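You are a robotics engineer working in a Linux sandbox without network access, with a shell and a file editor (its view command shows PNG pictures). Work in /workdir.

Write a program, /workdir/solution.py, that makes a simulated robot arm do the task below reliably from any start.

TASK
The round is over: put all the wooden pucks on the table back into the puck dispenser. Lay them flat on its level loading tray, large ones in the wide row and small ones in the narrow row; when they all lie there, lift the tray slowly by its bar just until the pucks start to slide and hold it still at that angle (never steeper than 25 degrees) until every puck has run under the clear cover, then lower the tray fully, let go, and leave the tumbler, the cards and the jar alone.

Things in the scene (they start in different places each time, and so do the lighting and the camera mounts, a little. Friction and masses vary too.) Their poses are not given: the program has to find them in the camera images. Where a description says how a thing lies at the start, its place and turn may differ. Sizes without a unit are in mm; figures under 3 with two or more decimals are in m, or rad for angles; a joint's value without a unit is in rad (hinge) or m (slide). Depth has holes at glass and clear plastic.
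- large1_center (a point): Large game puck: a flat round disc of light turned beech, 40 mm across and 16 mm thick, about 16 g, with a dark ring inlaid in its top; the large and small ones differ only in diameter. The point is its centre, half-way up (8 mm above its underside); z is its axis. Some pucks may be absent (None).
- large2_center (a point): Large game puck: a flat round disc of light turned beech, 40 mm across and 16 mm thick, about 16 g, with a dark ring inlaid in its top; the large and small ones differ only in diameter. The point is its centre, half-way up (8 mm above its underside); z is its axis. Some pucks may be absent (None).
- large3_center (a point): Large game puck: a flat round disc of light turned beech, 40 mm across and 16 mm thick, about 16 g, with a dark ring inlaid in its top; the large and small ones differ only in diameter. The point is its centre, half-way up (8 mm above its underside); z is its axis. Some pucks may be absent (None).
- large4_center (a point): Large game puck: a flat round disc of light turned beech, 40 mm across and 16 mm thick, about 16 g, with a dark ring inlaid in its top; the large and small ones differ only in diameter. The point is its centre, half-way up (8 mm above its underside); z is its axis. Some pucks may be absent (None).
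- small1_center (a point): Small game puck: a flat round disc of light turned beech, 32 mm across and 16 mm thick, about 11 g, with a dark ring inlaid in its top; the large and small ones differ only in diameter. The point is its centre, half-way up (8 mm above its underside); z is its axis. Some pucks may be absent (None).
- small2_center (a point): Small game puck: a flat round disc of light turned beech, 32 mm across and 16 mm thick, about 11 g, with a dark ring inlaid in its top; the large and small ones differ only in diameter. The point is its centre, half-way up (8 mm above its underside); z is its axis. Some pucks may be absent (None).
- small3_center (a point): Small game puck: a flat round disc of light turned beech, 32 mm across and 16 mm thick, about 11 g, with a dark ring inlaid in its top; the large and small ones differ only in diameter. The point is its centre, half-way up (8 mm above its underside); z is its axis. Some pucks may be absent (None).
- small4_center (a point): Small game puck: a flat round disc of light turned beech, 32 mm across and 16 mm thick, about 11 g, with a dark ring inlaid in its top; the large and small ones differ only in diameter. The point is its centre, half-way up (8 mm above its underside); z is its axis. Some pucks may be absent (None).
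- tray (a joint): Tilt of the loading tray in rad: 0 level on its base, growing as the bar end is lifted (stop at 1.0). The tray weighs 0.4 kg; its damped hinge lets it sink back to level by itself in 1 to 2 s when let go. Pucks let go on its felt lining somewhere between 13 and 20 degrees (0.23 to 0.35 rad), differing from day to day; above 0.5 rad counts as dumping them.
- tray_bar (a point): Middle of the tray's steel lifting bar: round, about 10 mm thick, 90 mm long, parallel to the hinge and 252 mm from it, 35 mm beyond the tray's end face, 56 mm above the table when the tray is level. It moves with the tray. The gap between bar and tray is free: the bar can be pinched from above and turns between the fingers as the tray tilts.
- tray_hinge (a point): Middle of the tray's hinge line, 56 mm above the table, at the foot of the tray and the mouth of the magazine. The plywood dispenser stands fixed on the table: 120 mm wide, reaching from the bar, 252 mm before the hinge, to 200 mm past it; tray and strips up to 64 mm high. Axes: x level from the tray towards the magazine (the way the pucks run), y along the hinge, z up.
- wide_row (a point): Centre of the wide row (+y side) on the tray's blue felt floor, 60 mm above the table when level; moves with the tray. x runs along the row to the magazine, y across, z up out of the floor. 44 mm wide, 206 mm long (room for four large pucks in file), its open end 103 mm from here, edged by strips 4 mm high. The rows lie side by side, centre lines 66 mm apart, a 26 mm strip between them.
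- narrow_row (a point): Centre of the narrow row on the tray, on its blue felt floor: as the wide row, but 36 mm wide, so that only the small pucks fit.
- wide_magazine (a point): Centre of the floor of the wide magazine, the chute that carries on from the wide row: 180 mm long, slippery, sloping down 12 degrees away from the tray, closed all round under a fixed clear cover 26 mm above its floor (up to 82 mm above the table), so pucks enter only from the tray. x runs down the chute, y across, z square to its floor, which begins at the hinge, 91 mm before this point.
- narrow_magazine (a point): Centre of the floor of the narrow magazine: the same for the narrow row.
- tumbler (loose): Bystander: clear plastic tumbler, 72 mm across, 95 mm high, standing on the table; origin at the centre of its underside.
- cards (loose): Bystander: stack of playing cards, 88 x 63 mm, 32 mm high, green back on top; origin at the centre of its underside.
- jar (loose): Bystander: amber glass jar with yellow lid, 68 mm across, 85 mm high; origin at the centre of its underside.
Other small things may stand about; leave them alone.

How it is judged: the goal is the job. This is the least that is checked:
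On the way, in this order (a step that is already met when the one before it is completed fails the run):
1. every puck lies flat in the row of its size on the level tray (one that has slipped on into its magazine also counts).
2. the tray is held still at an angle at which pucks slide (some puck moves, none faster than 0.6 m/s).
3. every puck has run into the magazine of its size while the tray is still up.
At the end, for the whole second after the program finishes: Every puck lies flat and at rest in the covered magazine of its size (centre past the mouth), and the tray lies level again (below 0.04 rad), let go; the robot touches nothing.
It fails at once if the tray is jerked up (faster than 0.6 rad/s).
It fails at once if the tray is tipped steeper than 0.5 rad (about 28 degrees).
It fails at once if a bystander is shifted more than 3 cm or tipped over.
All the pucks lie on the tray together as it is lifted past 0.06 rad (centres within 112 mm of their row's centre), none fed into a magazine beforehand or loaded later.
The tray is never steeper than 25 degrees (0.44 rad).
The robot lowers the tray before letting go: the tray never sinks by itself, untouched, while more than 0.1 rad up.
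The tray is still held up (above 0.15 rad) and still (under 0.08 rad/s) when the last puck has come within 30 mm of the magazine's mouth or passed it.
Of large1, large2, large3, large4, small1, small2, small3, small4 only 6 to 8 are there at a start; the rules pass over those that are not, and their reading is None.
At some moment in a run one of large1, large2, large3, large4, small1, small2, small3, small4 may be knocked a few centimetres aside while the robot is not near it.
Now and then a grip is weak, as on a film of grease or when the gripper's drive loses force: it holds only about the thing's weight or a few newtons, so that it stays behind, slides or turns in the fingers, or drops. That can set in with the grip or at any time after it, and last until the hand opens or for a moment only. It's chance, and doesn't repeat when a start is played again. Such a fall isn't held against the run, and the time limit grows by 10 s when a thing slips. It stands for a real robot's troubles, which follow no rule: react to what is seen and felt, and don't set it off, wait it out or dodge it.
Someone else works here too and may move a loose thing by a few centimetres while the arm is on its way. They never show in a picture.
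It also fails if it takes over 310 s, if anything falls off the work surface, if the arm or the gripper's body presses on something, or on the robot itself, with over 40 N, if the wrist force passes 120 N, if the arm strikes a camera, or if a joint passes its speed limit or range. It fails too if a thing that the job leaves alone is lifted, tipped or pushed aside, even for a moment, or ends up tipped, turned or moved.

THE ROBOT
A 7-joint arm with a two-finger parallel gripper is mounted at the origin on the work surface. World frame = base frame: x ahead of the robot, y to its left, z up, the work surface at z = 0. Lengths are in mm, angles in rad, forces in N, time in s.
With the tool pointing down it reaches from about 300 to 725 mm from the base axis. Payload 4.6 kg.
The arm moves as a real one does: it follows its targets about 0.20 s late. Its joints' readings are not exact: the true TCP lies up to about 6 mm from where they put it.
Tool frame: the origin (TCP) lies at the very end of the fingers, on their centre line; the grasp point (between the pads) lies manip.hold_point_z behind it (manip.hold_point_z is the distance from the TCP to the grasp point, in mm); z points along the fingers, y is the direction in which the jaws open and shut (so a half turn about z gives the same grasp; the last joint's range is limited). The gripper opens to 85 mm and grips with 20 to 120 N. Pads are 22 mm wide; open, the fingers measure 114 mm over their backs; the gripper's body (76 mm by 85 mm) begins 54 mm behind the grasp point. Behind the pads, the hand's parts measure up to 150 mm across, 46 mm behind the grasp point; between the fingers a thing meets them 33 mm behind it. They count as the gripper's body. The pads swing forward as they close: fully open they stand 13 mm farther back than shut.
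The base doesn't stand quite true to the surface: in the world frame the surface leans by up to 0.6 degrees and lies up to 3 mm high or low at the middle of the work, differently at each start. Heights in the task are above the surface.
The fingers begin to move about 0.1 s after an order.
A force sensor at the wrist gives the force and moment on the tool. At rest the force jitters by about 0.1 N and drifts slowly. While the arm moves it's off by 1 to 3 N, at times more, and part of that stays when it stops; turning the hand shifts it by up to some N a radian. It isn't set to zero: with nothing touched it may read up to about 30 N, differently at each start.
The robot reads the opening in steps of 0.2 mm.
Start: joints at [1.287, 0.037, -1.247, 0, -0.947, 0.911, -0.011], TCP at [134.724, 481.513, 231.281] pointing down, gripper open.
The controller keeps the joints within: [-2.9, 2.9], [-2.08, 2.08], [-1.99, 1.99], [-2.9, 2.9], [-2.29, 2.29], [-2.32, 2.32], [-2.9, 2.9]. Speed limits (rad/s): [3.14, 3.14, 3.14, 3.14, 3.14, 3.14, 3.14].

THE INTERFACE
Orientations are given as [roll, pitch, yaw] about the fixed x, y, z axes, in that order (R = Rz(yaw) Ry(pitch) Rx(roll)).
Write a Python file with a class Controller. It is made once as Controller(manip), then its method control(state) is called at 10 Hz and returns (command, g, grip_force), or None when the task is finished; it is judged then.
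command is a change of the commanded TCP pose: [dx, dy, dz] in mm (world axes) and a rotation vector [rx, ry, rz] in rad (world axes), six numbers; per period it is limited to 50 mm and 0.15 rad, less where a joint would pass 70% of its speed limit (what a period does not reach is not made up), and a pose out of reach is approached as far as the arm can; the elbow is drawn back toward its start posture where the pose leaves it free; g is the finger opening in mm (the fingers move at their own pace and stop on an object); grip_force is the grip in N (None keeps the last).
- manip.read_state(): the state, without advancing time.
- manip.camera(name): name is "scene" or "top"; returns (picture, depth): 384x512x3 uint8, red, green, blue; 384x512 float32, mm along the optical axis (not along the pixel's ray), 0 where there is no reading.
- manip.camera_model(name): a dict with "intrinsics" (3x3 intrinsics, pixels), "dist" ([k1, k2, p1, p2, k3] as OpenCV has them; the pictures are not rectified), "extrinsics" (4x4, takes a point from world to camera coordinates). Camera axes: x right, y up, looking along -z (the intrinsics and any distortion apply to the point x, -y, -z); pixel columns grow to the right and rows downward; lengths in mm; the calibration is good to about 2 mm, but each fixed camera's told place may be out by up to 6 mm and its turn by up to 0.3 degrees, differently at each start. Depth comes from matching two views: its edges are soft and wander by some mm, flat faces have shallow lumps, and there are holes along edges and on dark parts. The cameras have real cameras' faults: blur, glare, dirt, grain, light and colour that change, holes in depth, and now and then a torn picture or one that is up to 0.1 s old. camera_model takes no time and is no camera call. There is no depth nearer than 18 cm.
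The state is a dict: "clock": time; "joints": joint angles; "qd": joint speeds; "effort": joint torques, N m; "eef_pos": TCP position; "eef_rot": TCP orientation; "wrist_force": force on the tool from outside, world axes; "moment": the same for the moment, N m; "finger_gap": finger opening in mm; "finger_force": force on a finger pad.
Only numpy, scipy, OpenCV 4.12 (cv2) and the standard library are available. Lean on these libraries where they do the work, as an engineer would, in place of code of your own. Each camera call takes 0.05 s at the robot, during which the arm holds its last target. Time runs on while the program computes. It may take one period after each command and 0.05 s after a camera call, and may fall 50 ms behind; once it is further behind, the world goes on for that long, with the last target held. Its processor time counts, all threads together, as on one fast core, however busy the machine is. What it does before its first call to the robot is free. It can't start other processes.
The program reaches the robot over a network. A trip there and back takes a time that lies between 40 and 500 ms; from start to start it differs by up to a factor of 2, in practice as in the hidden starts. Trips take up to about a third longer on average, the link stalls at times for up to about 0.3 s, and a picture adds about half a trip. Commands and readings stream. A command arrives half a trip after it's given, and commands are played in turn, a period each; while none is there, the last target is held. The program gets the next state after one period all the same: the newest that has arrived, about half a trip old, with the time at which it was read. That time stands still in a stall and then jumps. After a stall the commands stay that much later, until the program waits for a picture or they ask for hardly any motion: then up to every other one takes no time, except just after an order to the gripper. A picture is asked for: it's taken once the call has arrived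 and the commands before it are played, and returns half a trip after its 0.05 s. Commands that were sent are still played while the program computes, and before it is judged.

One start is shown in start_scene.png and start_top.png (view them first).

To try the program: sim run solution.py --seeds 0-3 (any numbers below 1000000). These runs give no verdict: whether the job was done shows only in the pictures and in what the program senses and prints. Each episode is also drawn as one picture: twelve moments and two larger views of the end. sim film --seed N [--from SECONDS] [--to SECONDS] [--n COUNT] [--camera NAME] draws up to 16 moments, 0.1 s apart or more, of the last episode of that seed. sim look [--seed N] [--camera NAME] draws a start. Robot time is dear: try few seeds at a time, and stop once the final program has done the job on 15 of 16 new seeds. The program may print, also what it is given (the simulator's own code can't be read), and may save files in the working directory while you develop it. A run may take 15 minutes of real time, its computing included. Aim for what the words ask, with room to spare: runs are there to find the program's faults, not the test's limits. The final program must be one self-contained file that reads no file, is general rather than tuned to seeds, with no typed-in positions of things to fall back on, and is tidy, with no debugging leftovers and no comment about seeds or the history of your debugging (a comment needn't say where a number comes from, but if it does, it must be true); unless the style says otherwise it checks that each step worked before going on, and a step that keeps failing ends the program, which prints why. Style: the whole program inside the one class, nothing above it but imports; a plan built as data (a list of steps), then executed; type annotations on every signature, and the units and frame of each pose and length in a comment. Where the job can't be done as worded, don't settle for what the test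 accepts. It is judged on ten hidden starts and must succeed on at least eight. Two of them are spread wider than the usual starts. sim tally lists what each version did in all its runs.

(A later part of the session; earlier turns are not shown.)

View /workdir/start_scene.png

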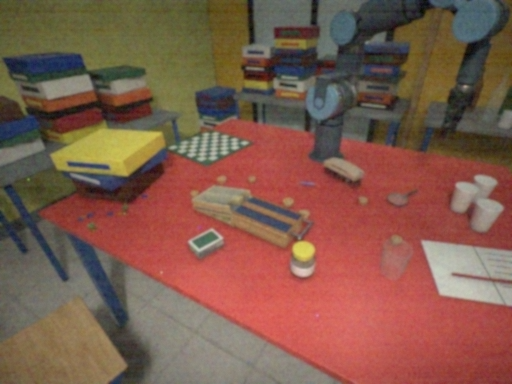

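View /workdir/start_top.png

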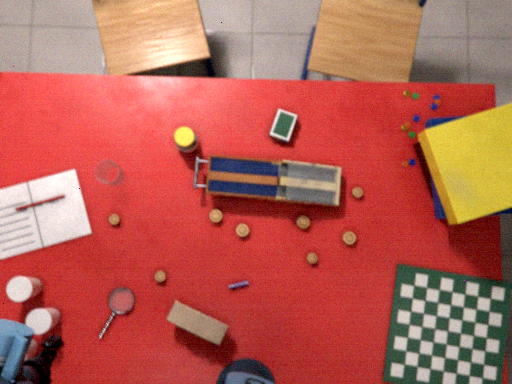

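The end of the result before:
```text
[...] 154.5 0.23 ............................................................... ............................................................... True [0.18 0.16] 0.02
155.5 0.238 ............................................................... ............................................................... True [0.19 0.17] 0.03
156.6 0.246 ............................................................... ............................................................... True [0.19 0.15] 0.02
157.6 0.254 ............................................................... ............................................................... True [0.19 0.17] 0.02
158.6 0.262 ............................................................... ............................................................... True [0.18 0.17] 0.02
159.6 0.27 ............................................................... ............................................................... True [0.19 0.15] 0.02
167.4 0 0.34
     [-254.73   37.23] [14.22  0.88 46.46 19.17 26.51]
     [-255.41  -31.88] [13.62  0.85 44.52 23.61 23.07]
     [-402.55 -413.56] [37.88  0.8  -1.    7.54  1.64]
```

```bash
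cd /workdir; cat > dev/ed.py <<'E'
s=open('/workdir/solution.py').read()
def R(a,b):
    global s
    assert s.count(a)==1,(a,s.count(a))
    s=s.replace(a,b)
def F(name,nxt,new):
    global s
    i=s.index('    def '+name+'(');j=s.index(nxt,i+10)
    s=s[:i]+new.lstrip('\n')+'\n'+s[j:]
def W(): open('/workdir/solution.py','w').write(s)
E
PYTHONPATH=dev python3 - <<'E'
from ed import *
F('_pour','    def _lower_tray','''
    def _pour(self) -> Motion:
        """Raise the tray in small steps, holding it still for as long as pucks are sliding."""
        yield from self._tilt_to(self.TILT_START, 0.07)
        rows = None
        raised_at, moved_at = self.state["clock"], -np.inf  # s
        emptied_at = np.inf  # rad, the tilt since which no puck has been seen on the tray
        while True:
            yield from self._wait(3)
            self._check_bar()
            colour, _ = self._photograph(1)
            before, (rows, empty) = rows, self._watch_rows(colour)
            clock = self.state["clock"]
            if before is not None and self._have_moved(before, rows):
                moved_at = clock
            emptied_at = min(emptied_at, self.tilt) if empty else np.inf
            if clock - moved_at < 1.8 and clock - raised_at < 12.0:
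                continue
            # The arm hides the tray's far end, so the magazines have to confirm an empty tray;
            # if glare hides them too, a little more tilt sends down any puck left behind.
            if empty and (self._all_stored(colour) or self.tilt > emptied_at + 0.05):
                return
            if self.tilt + self.TILT_STEP > self.TILT_MAX:
                raise self.Fault("pucks stay on the tray at its steepest")
            yield from self._tilt_to(self.tilt + self.TILT_STEP, 0.035)
            raised_at = clock
''')
R('''    SLIDE_CHANGE = 12  # mm of a row's centre line turned from wood to felt or back
''','')
F('_redness','    def _find_obstacles','''
    def _colours_along(self, colour: np.ndarray, x: np.ndarray, y: float,
                       height: Any) -> np.ndarray:
        """The picture's colours along a line of points (tray-frame x, y and height)."""
        model = self.models["top"]
        xy = self._from_tray(self.tray_seen, np.c_[x, np.full(len(x), y)])
        world = np.c_[xy, xy @ self.table[:2] + self.table[2] + height, np.ones(len(x))]
        camera = (world @ model["extrinsics"].T)[:, :3] * [1.0, -1.0, -1.0]
        pixels = cv2.projectPoints(camera, np.zeros(3), np.zeros(3),
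                                   model["intrinsics"], model["dist"])[0].astype(np.float32)
        smooth = cv2.GaussianBlur(colour.astype(np.float32), (0, 0), 0.8)
        return cv2.remap(smooth, pixels, None, cv2.INTER_LINEAR)[:, 0]

    @staticmethod
    def _warmth(colours: np.ndarray) -> np.ndarray:
        """Positive on wood and negative on felt, whatever the brightness."""
        return (colours[..., 0] - colours[..., 2]) / (colours[..., 0] + colours[..., 2] + 10.0)

    def _watch_rows(self, colour: np.ndarray) -> tuple[np.ndarray, bool]:
        """Colours at each mm of the tilted rows' centre lines, and whether they show no puck."""
        along = np.arange(self.ROW_END + 10.0, self.ROW_MOUTH - 8.0)
        above = self.FLOOR + 0.75 * self.THICKNESS - self.HINGE_HEIGHT
        x, rise = (np.c_[along, np.full(len(along), above)] @ self._axes(-self.tilt)).T
        backdrop = self._relit_backdrop(colour)
        rows = np.array([self._colours_along(colour, x, y, self.HINGE_HEIGHT + rise)
                         for y in self.ROW_Y.values()])
        felt = np.array([self._colours_along(backdrop, along, y, self.FLOOR)
                         for y in self.ROW_Y.values()])
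        wood = self._warmth(rows) > np.maximum(self._warmth(felt) + 0.12, 0.05)
        return rows, np.count_nonzero(wood) < 10

    @staticmethod
    def _have_moved(before: np.ndarray, after: np.ndarray) -> bool:
        """Whether the edges of pucks have shifted between two looks along the rows."""
        old, new = (rows[..., 0] - rows[..., 2] for rows in (before, after))
        contrast = max(np.ptp(old), 70.0)
        return np.count_nonzero(np.abs(new - old) > 0.22 * contrast) > 14

    def _all_stored(self, colour: np.ndarray) -> bool:
        """Whether each magazine is seen filled as far back as its last puck should lie."""
        backdrop = self._relit_backdrop(colour)
        self.S = []
        for size, count in self.loaded.items():
            x = self.CHUTE_END - (count - 0.5) * size + np.arange(-7.0, 8.0)
            line = (x, self.ROW_Y[size], self.FLOOR + 12.0 - self.CHUTE_SLOPE * x)
            now, empty = (self._warmth(self._colours_along(c, *line)) for c in (colour, backdrop))
            self.S.append(np.mean(now - empty))
            if count and np.mean(now - empty) < 0.04:
                return False
        return True
''')
R('''            on_edge = top - support > 24.0 and spreads[1] > 2.2 * spreads[0] and 20.0 < diameter < 40.0
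''','''            on_edge = (top - support > 24.0 and 20.0 < diameter < 40.0
                       and 2.2 * spreads[0] < spreads[1] < 12.0 * spreads[0])
''')
R('spreads[1] / spreads[0]))','spreads[1] / spreads[0], self._warmth(np.array([red, green, blue])), (green-blue)/(red-blue)))')
R('''        self.pucks = self._find_pucks(colour, heights)
''','''        found = self._find_pucks(colour, heights)
        flat = [p for p in found if p["axis"] is None]
        self.pucks = found if len(flat) < self.total else flat
''')
W()
E
cat > dev/grab.py <<'E'
import numpy as np, pickle, time, os
class Controller:
    def __init__(s, manip): s.m=manip
    def control(s, st):
        d={'models':{n:s.m.camera_model(n) for n in ('top','scene')},'pics':[]}
        for i in range(5):
            a,b=s.m.camera('top'); d['pics'].append((0,'top',0,a,b.astype('f2')))
        f=f'/workdir/data/s_{time.time():.3f}.pkl';print(f,s.m.read_state()['clock'])
        pickle.dump(d,open(f,'wb'))
E
sim run dev/grab.py --seeds 10-39 | grep -E "seed|data" | paste - - | awk '{print $2,$(NF-1),$NF}'
cat > dev/t3.py <<'E'
import sys,pickle,glob,time,numpy as np,cv2
sys.path.insert(0,'.')
from solution import Controller
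from v3 import proj
np.set_printoptions(precision=2,suppress=True,linewidth=200)
class M:
    def __init__(s,d): s.d=d;s.q=[(p[3],p[4].astype('f4')) for p in d['pics']]
    def camera_model(s,n): return s.d['models'][n]
    def camera(s,n): return s.q.pop(0)
o=[];A=[]
for k,f in enumerate(sorted(glob.glob('data/s_*'))):
    r=pickle.load(open(f,'rb'));m=M(r);c=Controller(m);c.target=np.array([134,481,231,1.3]);c.Q.clear()
    try: list(c._survey())
    except c.Fault as e: print(k,e);continue
    acc=[q for q in c.Q if any(q[0] is p['xy'] for p in c.pucks)];A+=[q[1:] for q in acc]
    print(k,c.tray_seen,c.total,sum(p['size']==40 for p in c.pucks),np.array([c._choose_grasp(p)[2] for p in c.pucks]).round(),[np.array(q[1:]) for q in c.Q if not any(q is a for a in acc) and q[2]<.7])
    im=r['pics'][0][3][...,::-1].copy()
    P=lambda xy,h:tuple(proj(r['models']['top'],np.array([[*xy,h+xy@c.table[:2]+c.table[2]]]))[0].round().astype(int))
    for p in c.pucks: cv2.circle(im,P(p['xy'],14),10,(0,255,0) if p['size']==40 else (255,255,0))
    for q in [(-210,53),(-210,-53),(0,0),(-252,0)]: cv2.circle(im,P(c._from_tray(c.tray_seen,q),62),1,(0,255,0))
    im=im[90:330,60:460];cv2.putText(im,str(k),(2,12),0,.5,(255,255,255));o.append(im)
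A=np.array(A);print(A.min(0),A.max(0),np.sort(A[:,0])[np.argsort(abs(np.sort(A[:,0])-36))[:6]])
while len(o)%5:o.append(o[0]*0)
cv2.imwrite('pics/z.png',np.vstack([np.hstack(o[i:i+5]) for i in range(0,len(o),5)]))
E
OMP_NUM_THREADS=1 python3 dev/t3.py
```

View /workdir/pics/z.png

```text
10: /workdir/data/s_1799219178.769.pkl 1.025
11: /workdir/data/s_1799219179.473.pkl 0.8167
12: /workdir/data/s_1799219179.152.pkl 1.0667
13: /workdir/data/s_1799219180.138.pkl 0.7583
14: /workdir/data/s_1799219204.385.pkl 0.5333
15: /workdir/data/s_1799219199.351.pkl 0.975
16: /workdir/data/s_1799219200.157.pkl 0.8417
17: /workdir/data/s_1799219208.827.pkl 0.6167
18: /workdir/data/s_1799219215.898.pkl 0.5833
19: /workdir/data/s_1799219220.177.pkl 0.5333
20: /workdir/data/s_1799219219.197.pkl 0.9583
21: /workdir/data/s_1799219222.737.pkl 0.5333
22: /workdir/data/s_1799219225.445.pkl 0.7
23: /workdir/data/s_1799219237.261.pkl 0.7417
24: /workdir/data/s_1799219232.507.pkl 0.7417
25: /workdir/data/s_1799219239.233.pkl 0.675
26: /workdir/data/s_1799219241.932.pkl 0.7
27: /workdir/data/s_1799219243.991.pkl 0.6167
28: /workdir/data/s_1799219248.704.pkl 0.6917
29: /workdir/data/s_1799219251.004.pkl 0.775
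30: /workdir/data/s_1799219254.576.pkl 0.7083
31: /workdir/data/s_1799219261.704.pkl 0.55
32: /workdir/data/s_1799219261.298.pkl 0.5583
33: /workdir/data/s_1799219265.709.pkl 0.7583
34: /workdir/data/s_1799219269.301.pkl 0.8
35: /workdir/data/s_1799219279.498.pkl 0.6833
36: /workdir/data/s_1799219276.018.pkl 0.7417
37: /workdir/data/s_1799219280.196.pkl 0.6583
38: /workdir/data/s_1799219282.111.pkl 0.7333
39: /workdir/data/s_1799219284.431.pkl 0.6417
0 [ 621.39 -107.96   -1.71] 7 3 [25. 25. 25. 19. 25. 25. 25.] []
1 [658.91 -77.2   -1.7 ] 8 4 [25. 25. 25. 22. 25. 25. 25. 25.] []
2 [ 642.49 -106.01   -1.76] 5 3 [25. 25. 25. 25. 25.] [array([71.78,  0.19, -1.  , 23.08,  1.9 ,  0.05,  0.3 ])]
3 [616.99 -60.65  -1.67] 7 4 [25. 25. 25. 25. 25. 25. 25.] []
4 [599.92  -7.75  -1.75] 7 4 [25. 25. 25. 25. 25. 25. 25.] [array([62.47,  0.52,  5.39,  9.85,  2.08,  0.28,  0.04])]
5 [ 642.38 -114.34   -1.63] 7 4 [25. 25. 25. 25. 25. 25. 25.] [array([63.8 ,  0.54, -1.  ,  8.86,  1.71,  0.34,  0.06])]
6 [617.47 -81.29  -1.42] 8 4 [25. 25. 25. 25. 25. 25. 25. 25.] [array([59.65,  0.43, -1.  , 11.99,  2.15,  0.26,  0.04])]
7 [622.65 -52.55  -1.62] 6 3 [25. 23. 25. 25. 25. 25.] []
8 [634.36 -70.34  -1.74] 7 3 [25. 25. 25. 25. 25. 25. 25.] []
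9 [635.21 -38.07  -1.56] 6 3 [25. 25. 25. 25. 25. 25.] []
10 [ 654.92 -135.5    -1.74] 7 3 [25. 25. 25. 25. 25. 25. 25.] []
11 [642.64 -71.49  -1.74] 6 3 [25. 25. 25. 25. 25. 25.] []
12 [666.35 -24.65  -1.51] 8 4 [25. 25. 25. 25. 25. 25. 25. 25.] [array([60.6 ,  0.46, -1.  , 10.74,  1.85,  0.32,  0.  ])]
13 [  656.47 -1240.91     1.58] 10 4 [-23. -23.  25.  25.  25.  25.  25.  25.  25.  25.] [array([33.12,  0.62, -1.  , 18.57,  3.44,  0.27,  0.55]), array([59.59,  0.52, -1.  ,  8.21,  1.86,  0.38,  0.13])]
14 [ 649.37 -131.35   -1.73] 8 4 [25. 25. 25. 25. 25. 25. 25. 25.] []
15 [628.34 -95.88  -1.62] 8 4 [25. 25. 24. 25. 25. 25. 25. 25.] []
16 [535.32  25.93  -1.49] 6 2 [25. 25. 20. 25. 25. 25.] []
17 [ 657.77 -134.56   -1.64] 8 4 [14. 22. 25. 25. 25. 25. 25. 25.] [array([57.17,  0.52, -1.  ,  8.54,  1.78,  0.35,  0.07])]
18 [626.48 -54.14  -1.75] 6 2 [25. 25. 25. 25. 25. 25.] []
19 [623.47  12.07  -1.66] 8 4 [25. 22. 25. 25. 25. 25. 25. 25.] [array([16.4 ,  0.68, 46.02, 24.12,  2.21,  0.21,  0.25]), array([67.98,  0.42, -1.  , 10.07,  1.7 ,  0.43,  0.16])]
20 [657.7    4.91  -1.53] 8 4 [25. 15.  9. 18. 25. 25. 25. 25.] []
21 [527.81  -1.81  -1.64] 6 2 [25. 25. 15. 11. 25. 25.] [array([55.02,  0.52, 31.04, 28.01,  3.22,  0.08,  0.36])]
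22 [667.43  -9.76  -1.58] 8 4 [25. 25. 25. 25. 25. 25. 25. 25.] []
23 [651.07 -69.2   -1.67] 6 3 [25. 11. 20. 25. 25. 25.] [array([59.01,  0.34, -1.  , 17.22,  2.02,  0.22,  0.06])]
24 [602.57  -9.18  -1.51] 6 3 [11. 25. 25. 25. 25. 25.] [array([73.75,  0.41, -1.  ,  8.54,  1.85,  0.43,  0.15])]
25 [ 499.81 -170.25   -1.61] 6 3 [25. 25. 25. 25.  9.  9.] [array([59.9 ,  0.41, -1.  ,  7.12,  1.71,  0.3 ,  0.02])]
26 [ 528.17 -148.24   -1.39] 7 3 [17. 16. 25. 25. 22. 25. 25.] [array([57.21,  0.56, 30.57, 41.43,  3.11,  0.08,  0.38])]
27 [656.52 -11.92  -1.49] 6 3 [25. 25. 25. 25. 25. 25.] []
28 [668.7  -82.28  -1.52] 6 3 [25. 25. 25. 25. 25. 25.] [array([65.9 ,  0.41, -1.  ,  8.64,  1.86,  0.31,  0.05])]
29 [661.17 -79.77  -1.65] 8 4 [22.  9. 25. 25. 25. 25. 25. 25.] []
[28.76  0.1  -1.   17.56  1.01  0.11  0.13] [42.66  0.53 21.19 75.35  3.12  0.48  0.99] [34.91 34.35 34.19 38.02 33.74 33.63]
numpy/_core/_methods.py:222: RuntimeWarning: Degrees of freedom <= 0 for slice
  ret = _var(a, axis=axis, dtype=dtype, out=out, ddof=ddof,
numpy/_core/_methods.py:180: RuntimeWarning: invalid value encountered in divide
  arrmean = um.true_divide(arrmean, div, out=arrmean,
numpy/_core/_methods.py:214: RuntimeWarning: invalid value encountered in scalar divide
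  ret = ret.dtype.type(ret / rcount)
numpy/_core/_methods.py:214: RuntimeWarning: invalid value encountered in divide
  ret = ret.dtype.type(ret / rcount)
```

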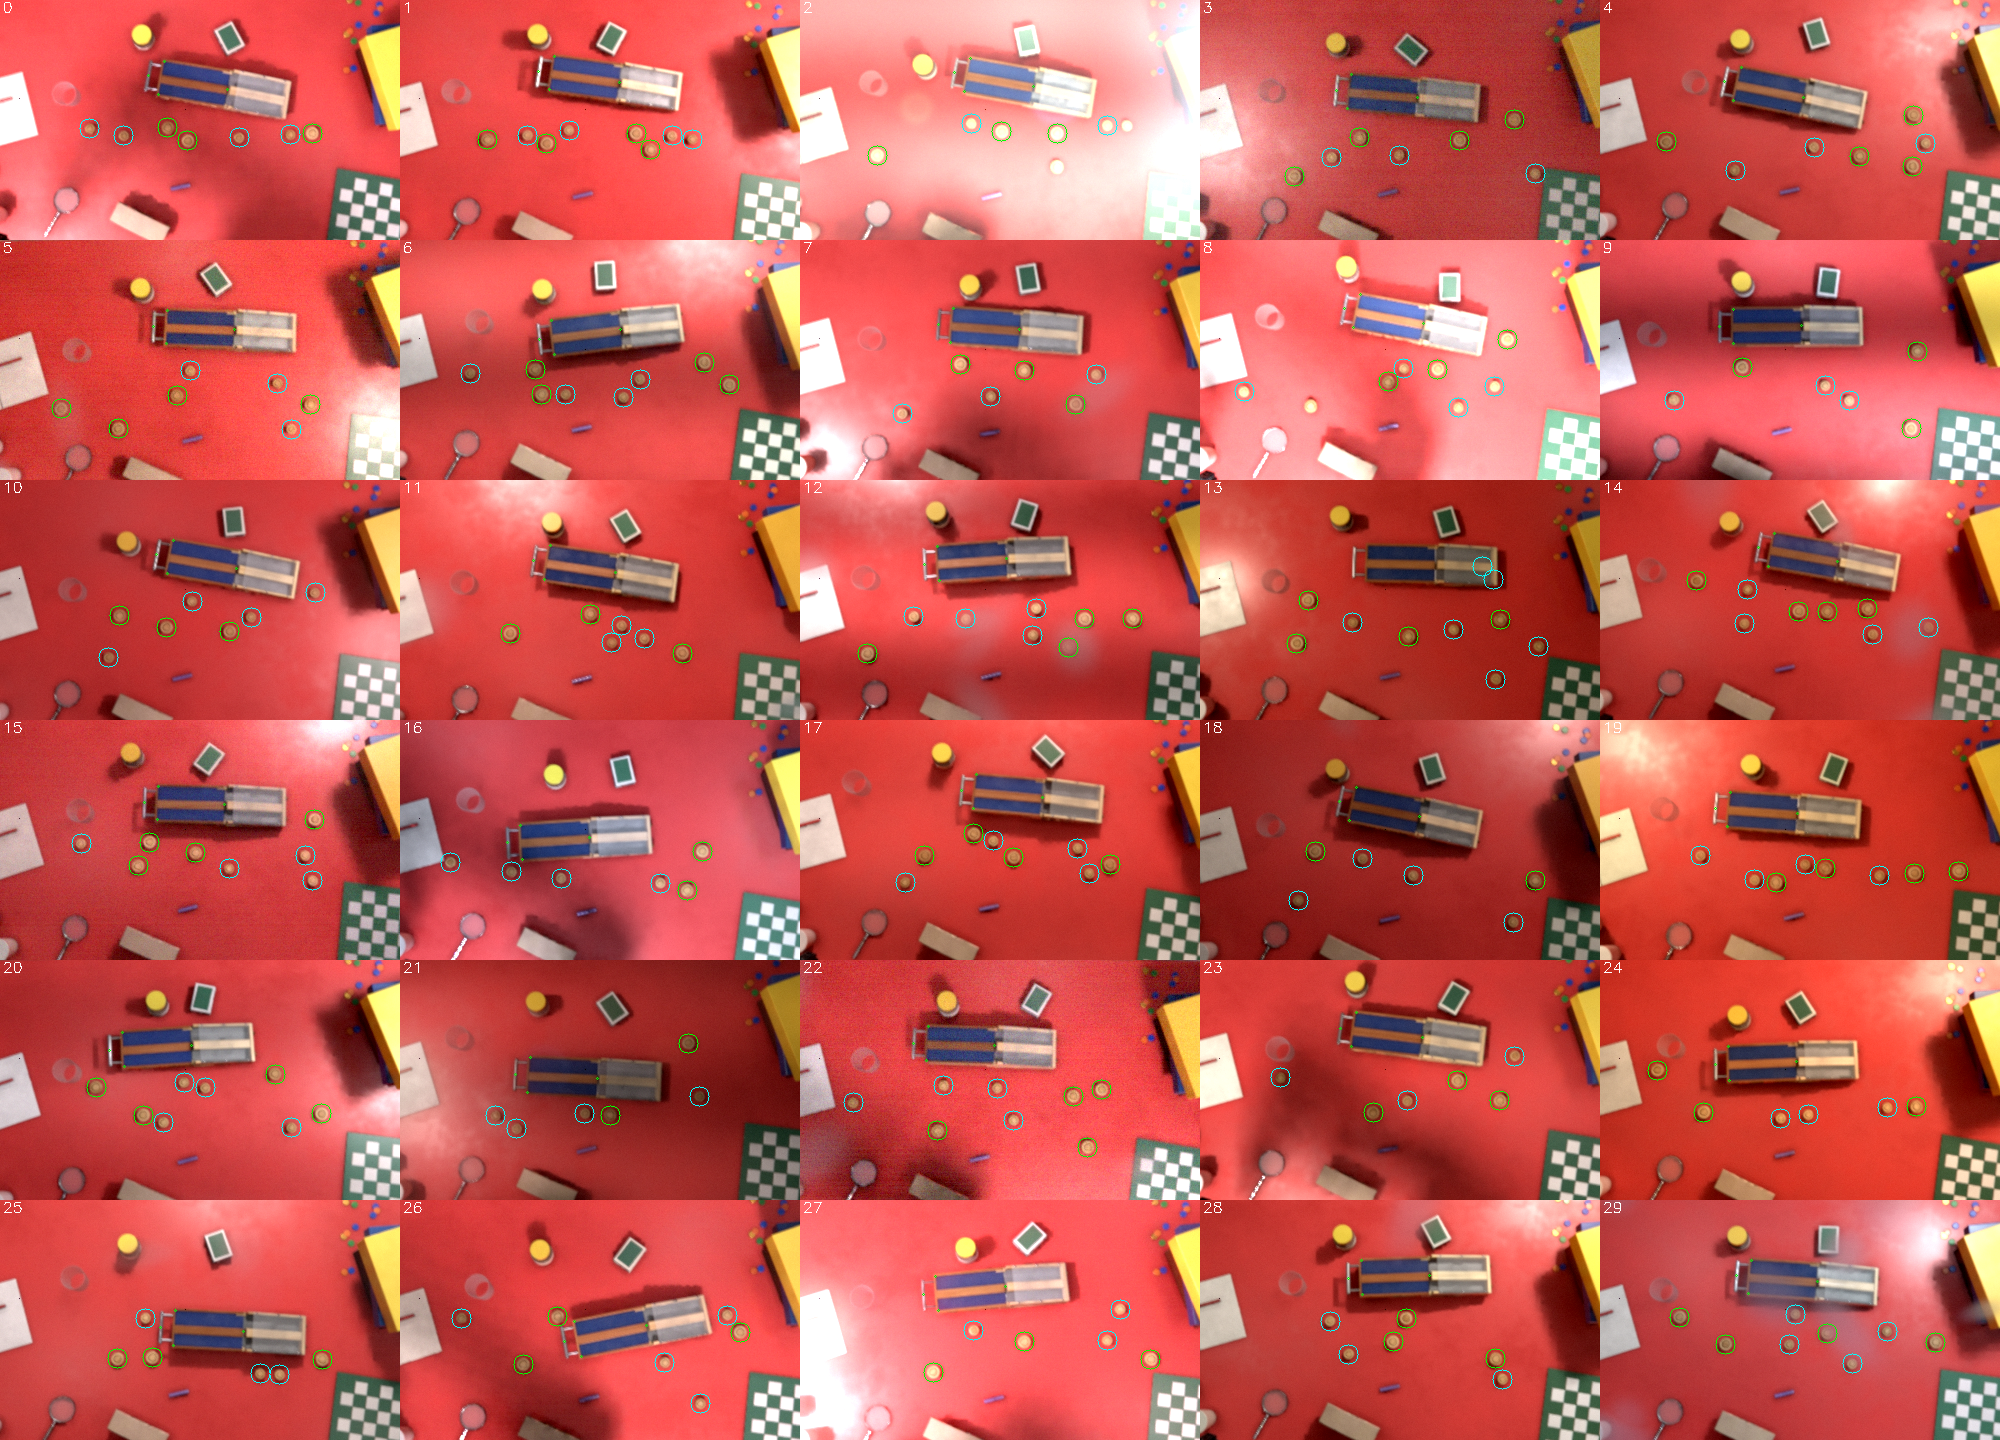

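```bash
cd /workdir; cat > dev/t4.py <<'E'
import sys,pickle,glob,numpy as np,cv2
sys.path.insert(0,'.')
from solution import Controller
np.set_printoptions(precision=1,suppress=True,linewidth=200)
class M:
    def __init__(s,d): s.d=d;s.q=[(p[3],p[4].astype('f4')) for p in d['pics']]
    def camera_model(s,n): return s.d['models'][n]
    def camera(s,n): return s.q.pop(0)
o=[]
fs=sorted(glob.glob('data/s_*'))
for k,pts in ((2,[(327,126),(257,167),(307,126),(257,133)]),(8,[(111,167)]),(12,[(268,167)])):
    r=pickle.load(open(fs[k],'rb'));c=Controller(M(r));col,d=c._photograph(5);c.table=c._fit_table(d);h=c._heights(d)
    for u,v in pts: u+=60;v+=90;print(k,col[v-2:v+3,u-2:u+3].mean((0,1)),col[v+10:v+13,u-2:u+3].mean((0,1)),np.nanmedian(h[v-2:v+3,u-2:u+3]))
    a=cv2.applyColorMap(np.clip((np.nan_to_num(h)+10)*8,0,255).astype('u1'),cv2.COLORMAP_TURBO);a[np.isnan(h)]=0
    o.append(np.hstack([col[...,::-1].astype('u1')[130:310,60:460],a[130:310,60:460]]))
cv2.imwrite('pics/z.png',cv2.resize(np.vstack(o),None,fx=2.4,fy=2.4,interpolation=cv2.INTER_CUBIC))
E
python3 dev/t4.py
```

View /workdir/pics/z.png

```text
2 [255.  255.  219.9] [255.  186.  182.7] 13.834986899430987
2 [255. 255. 251.] [255.  217.5 210. ] 17.86808346084422
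2 [255.  254.9 199.9] [255.  173.6 168.3] 13.748388251842698
2 [255.  255.  209.4] [255.  167.9 162.1] 14.776586106076593
8 [255.  255.  217.7] [255.  153.5 154.3] 12.874772942150685
12 [185.1 113.6 102.9] [166.9  74.5  76.6] 15.49324806963682
```

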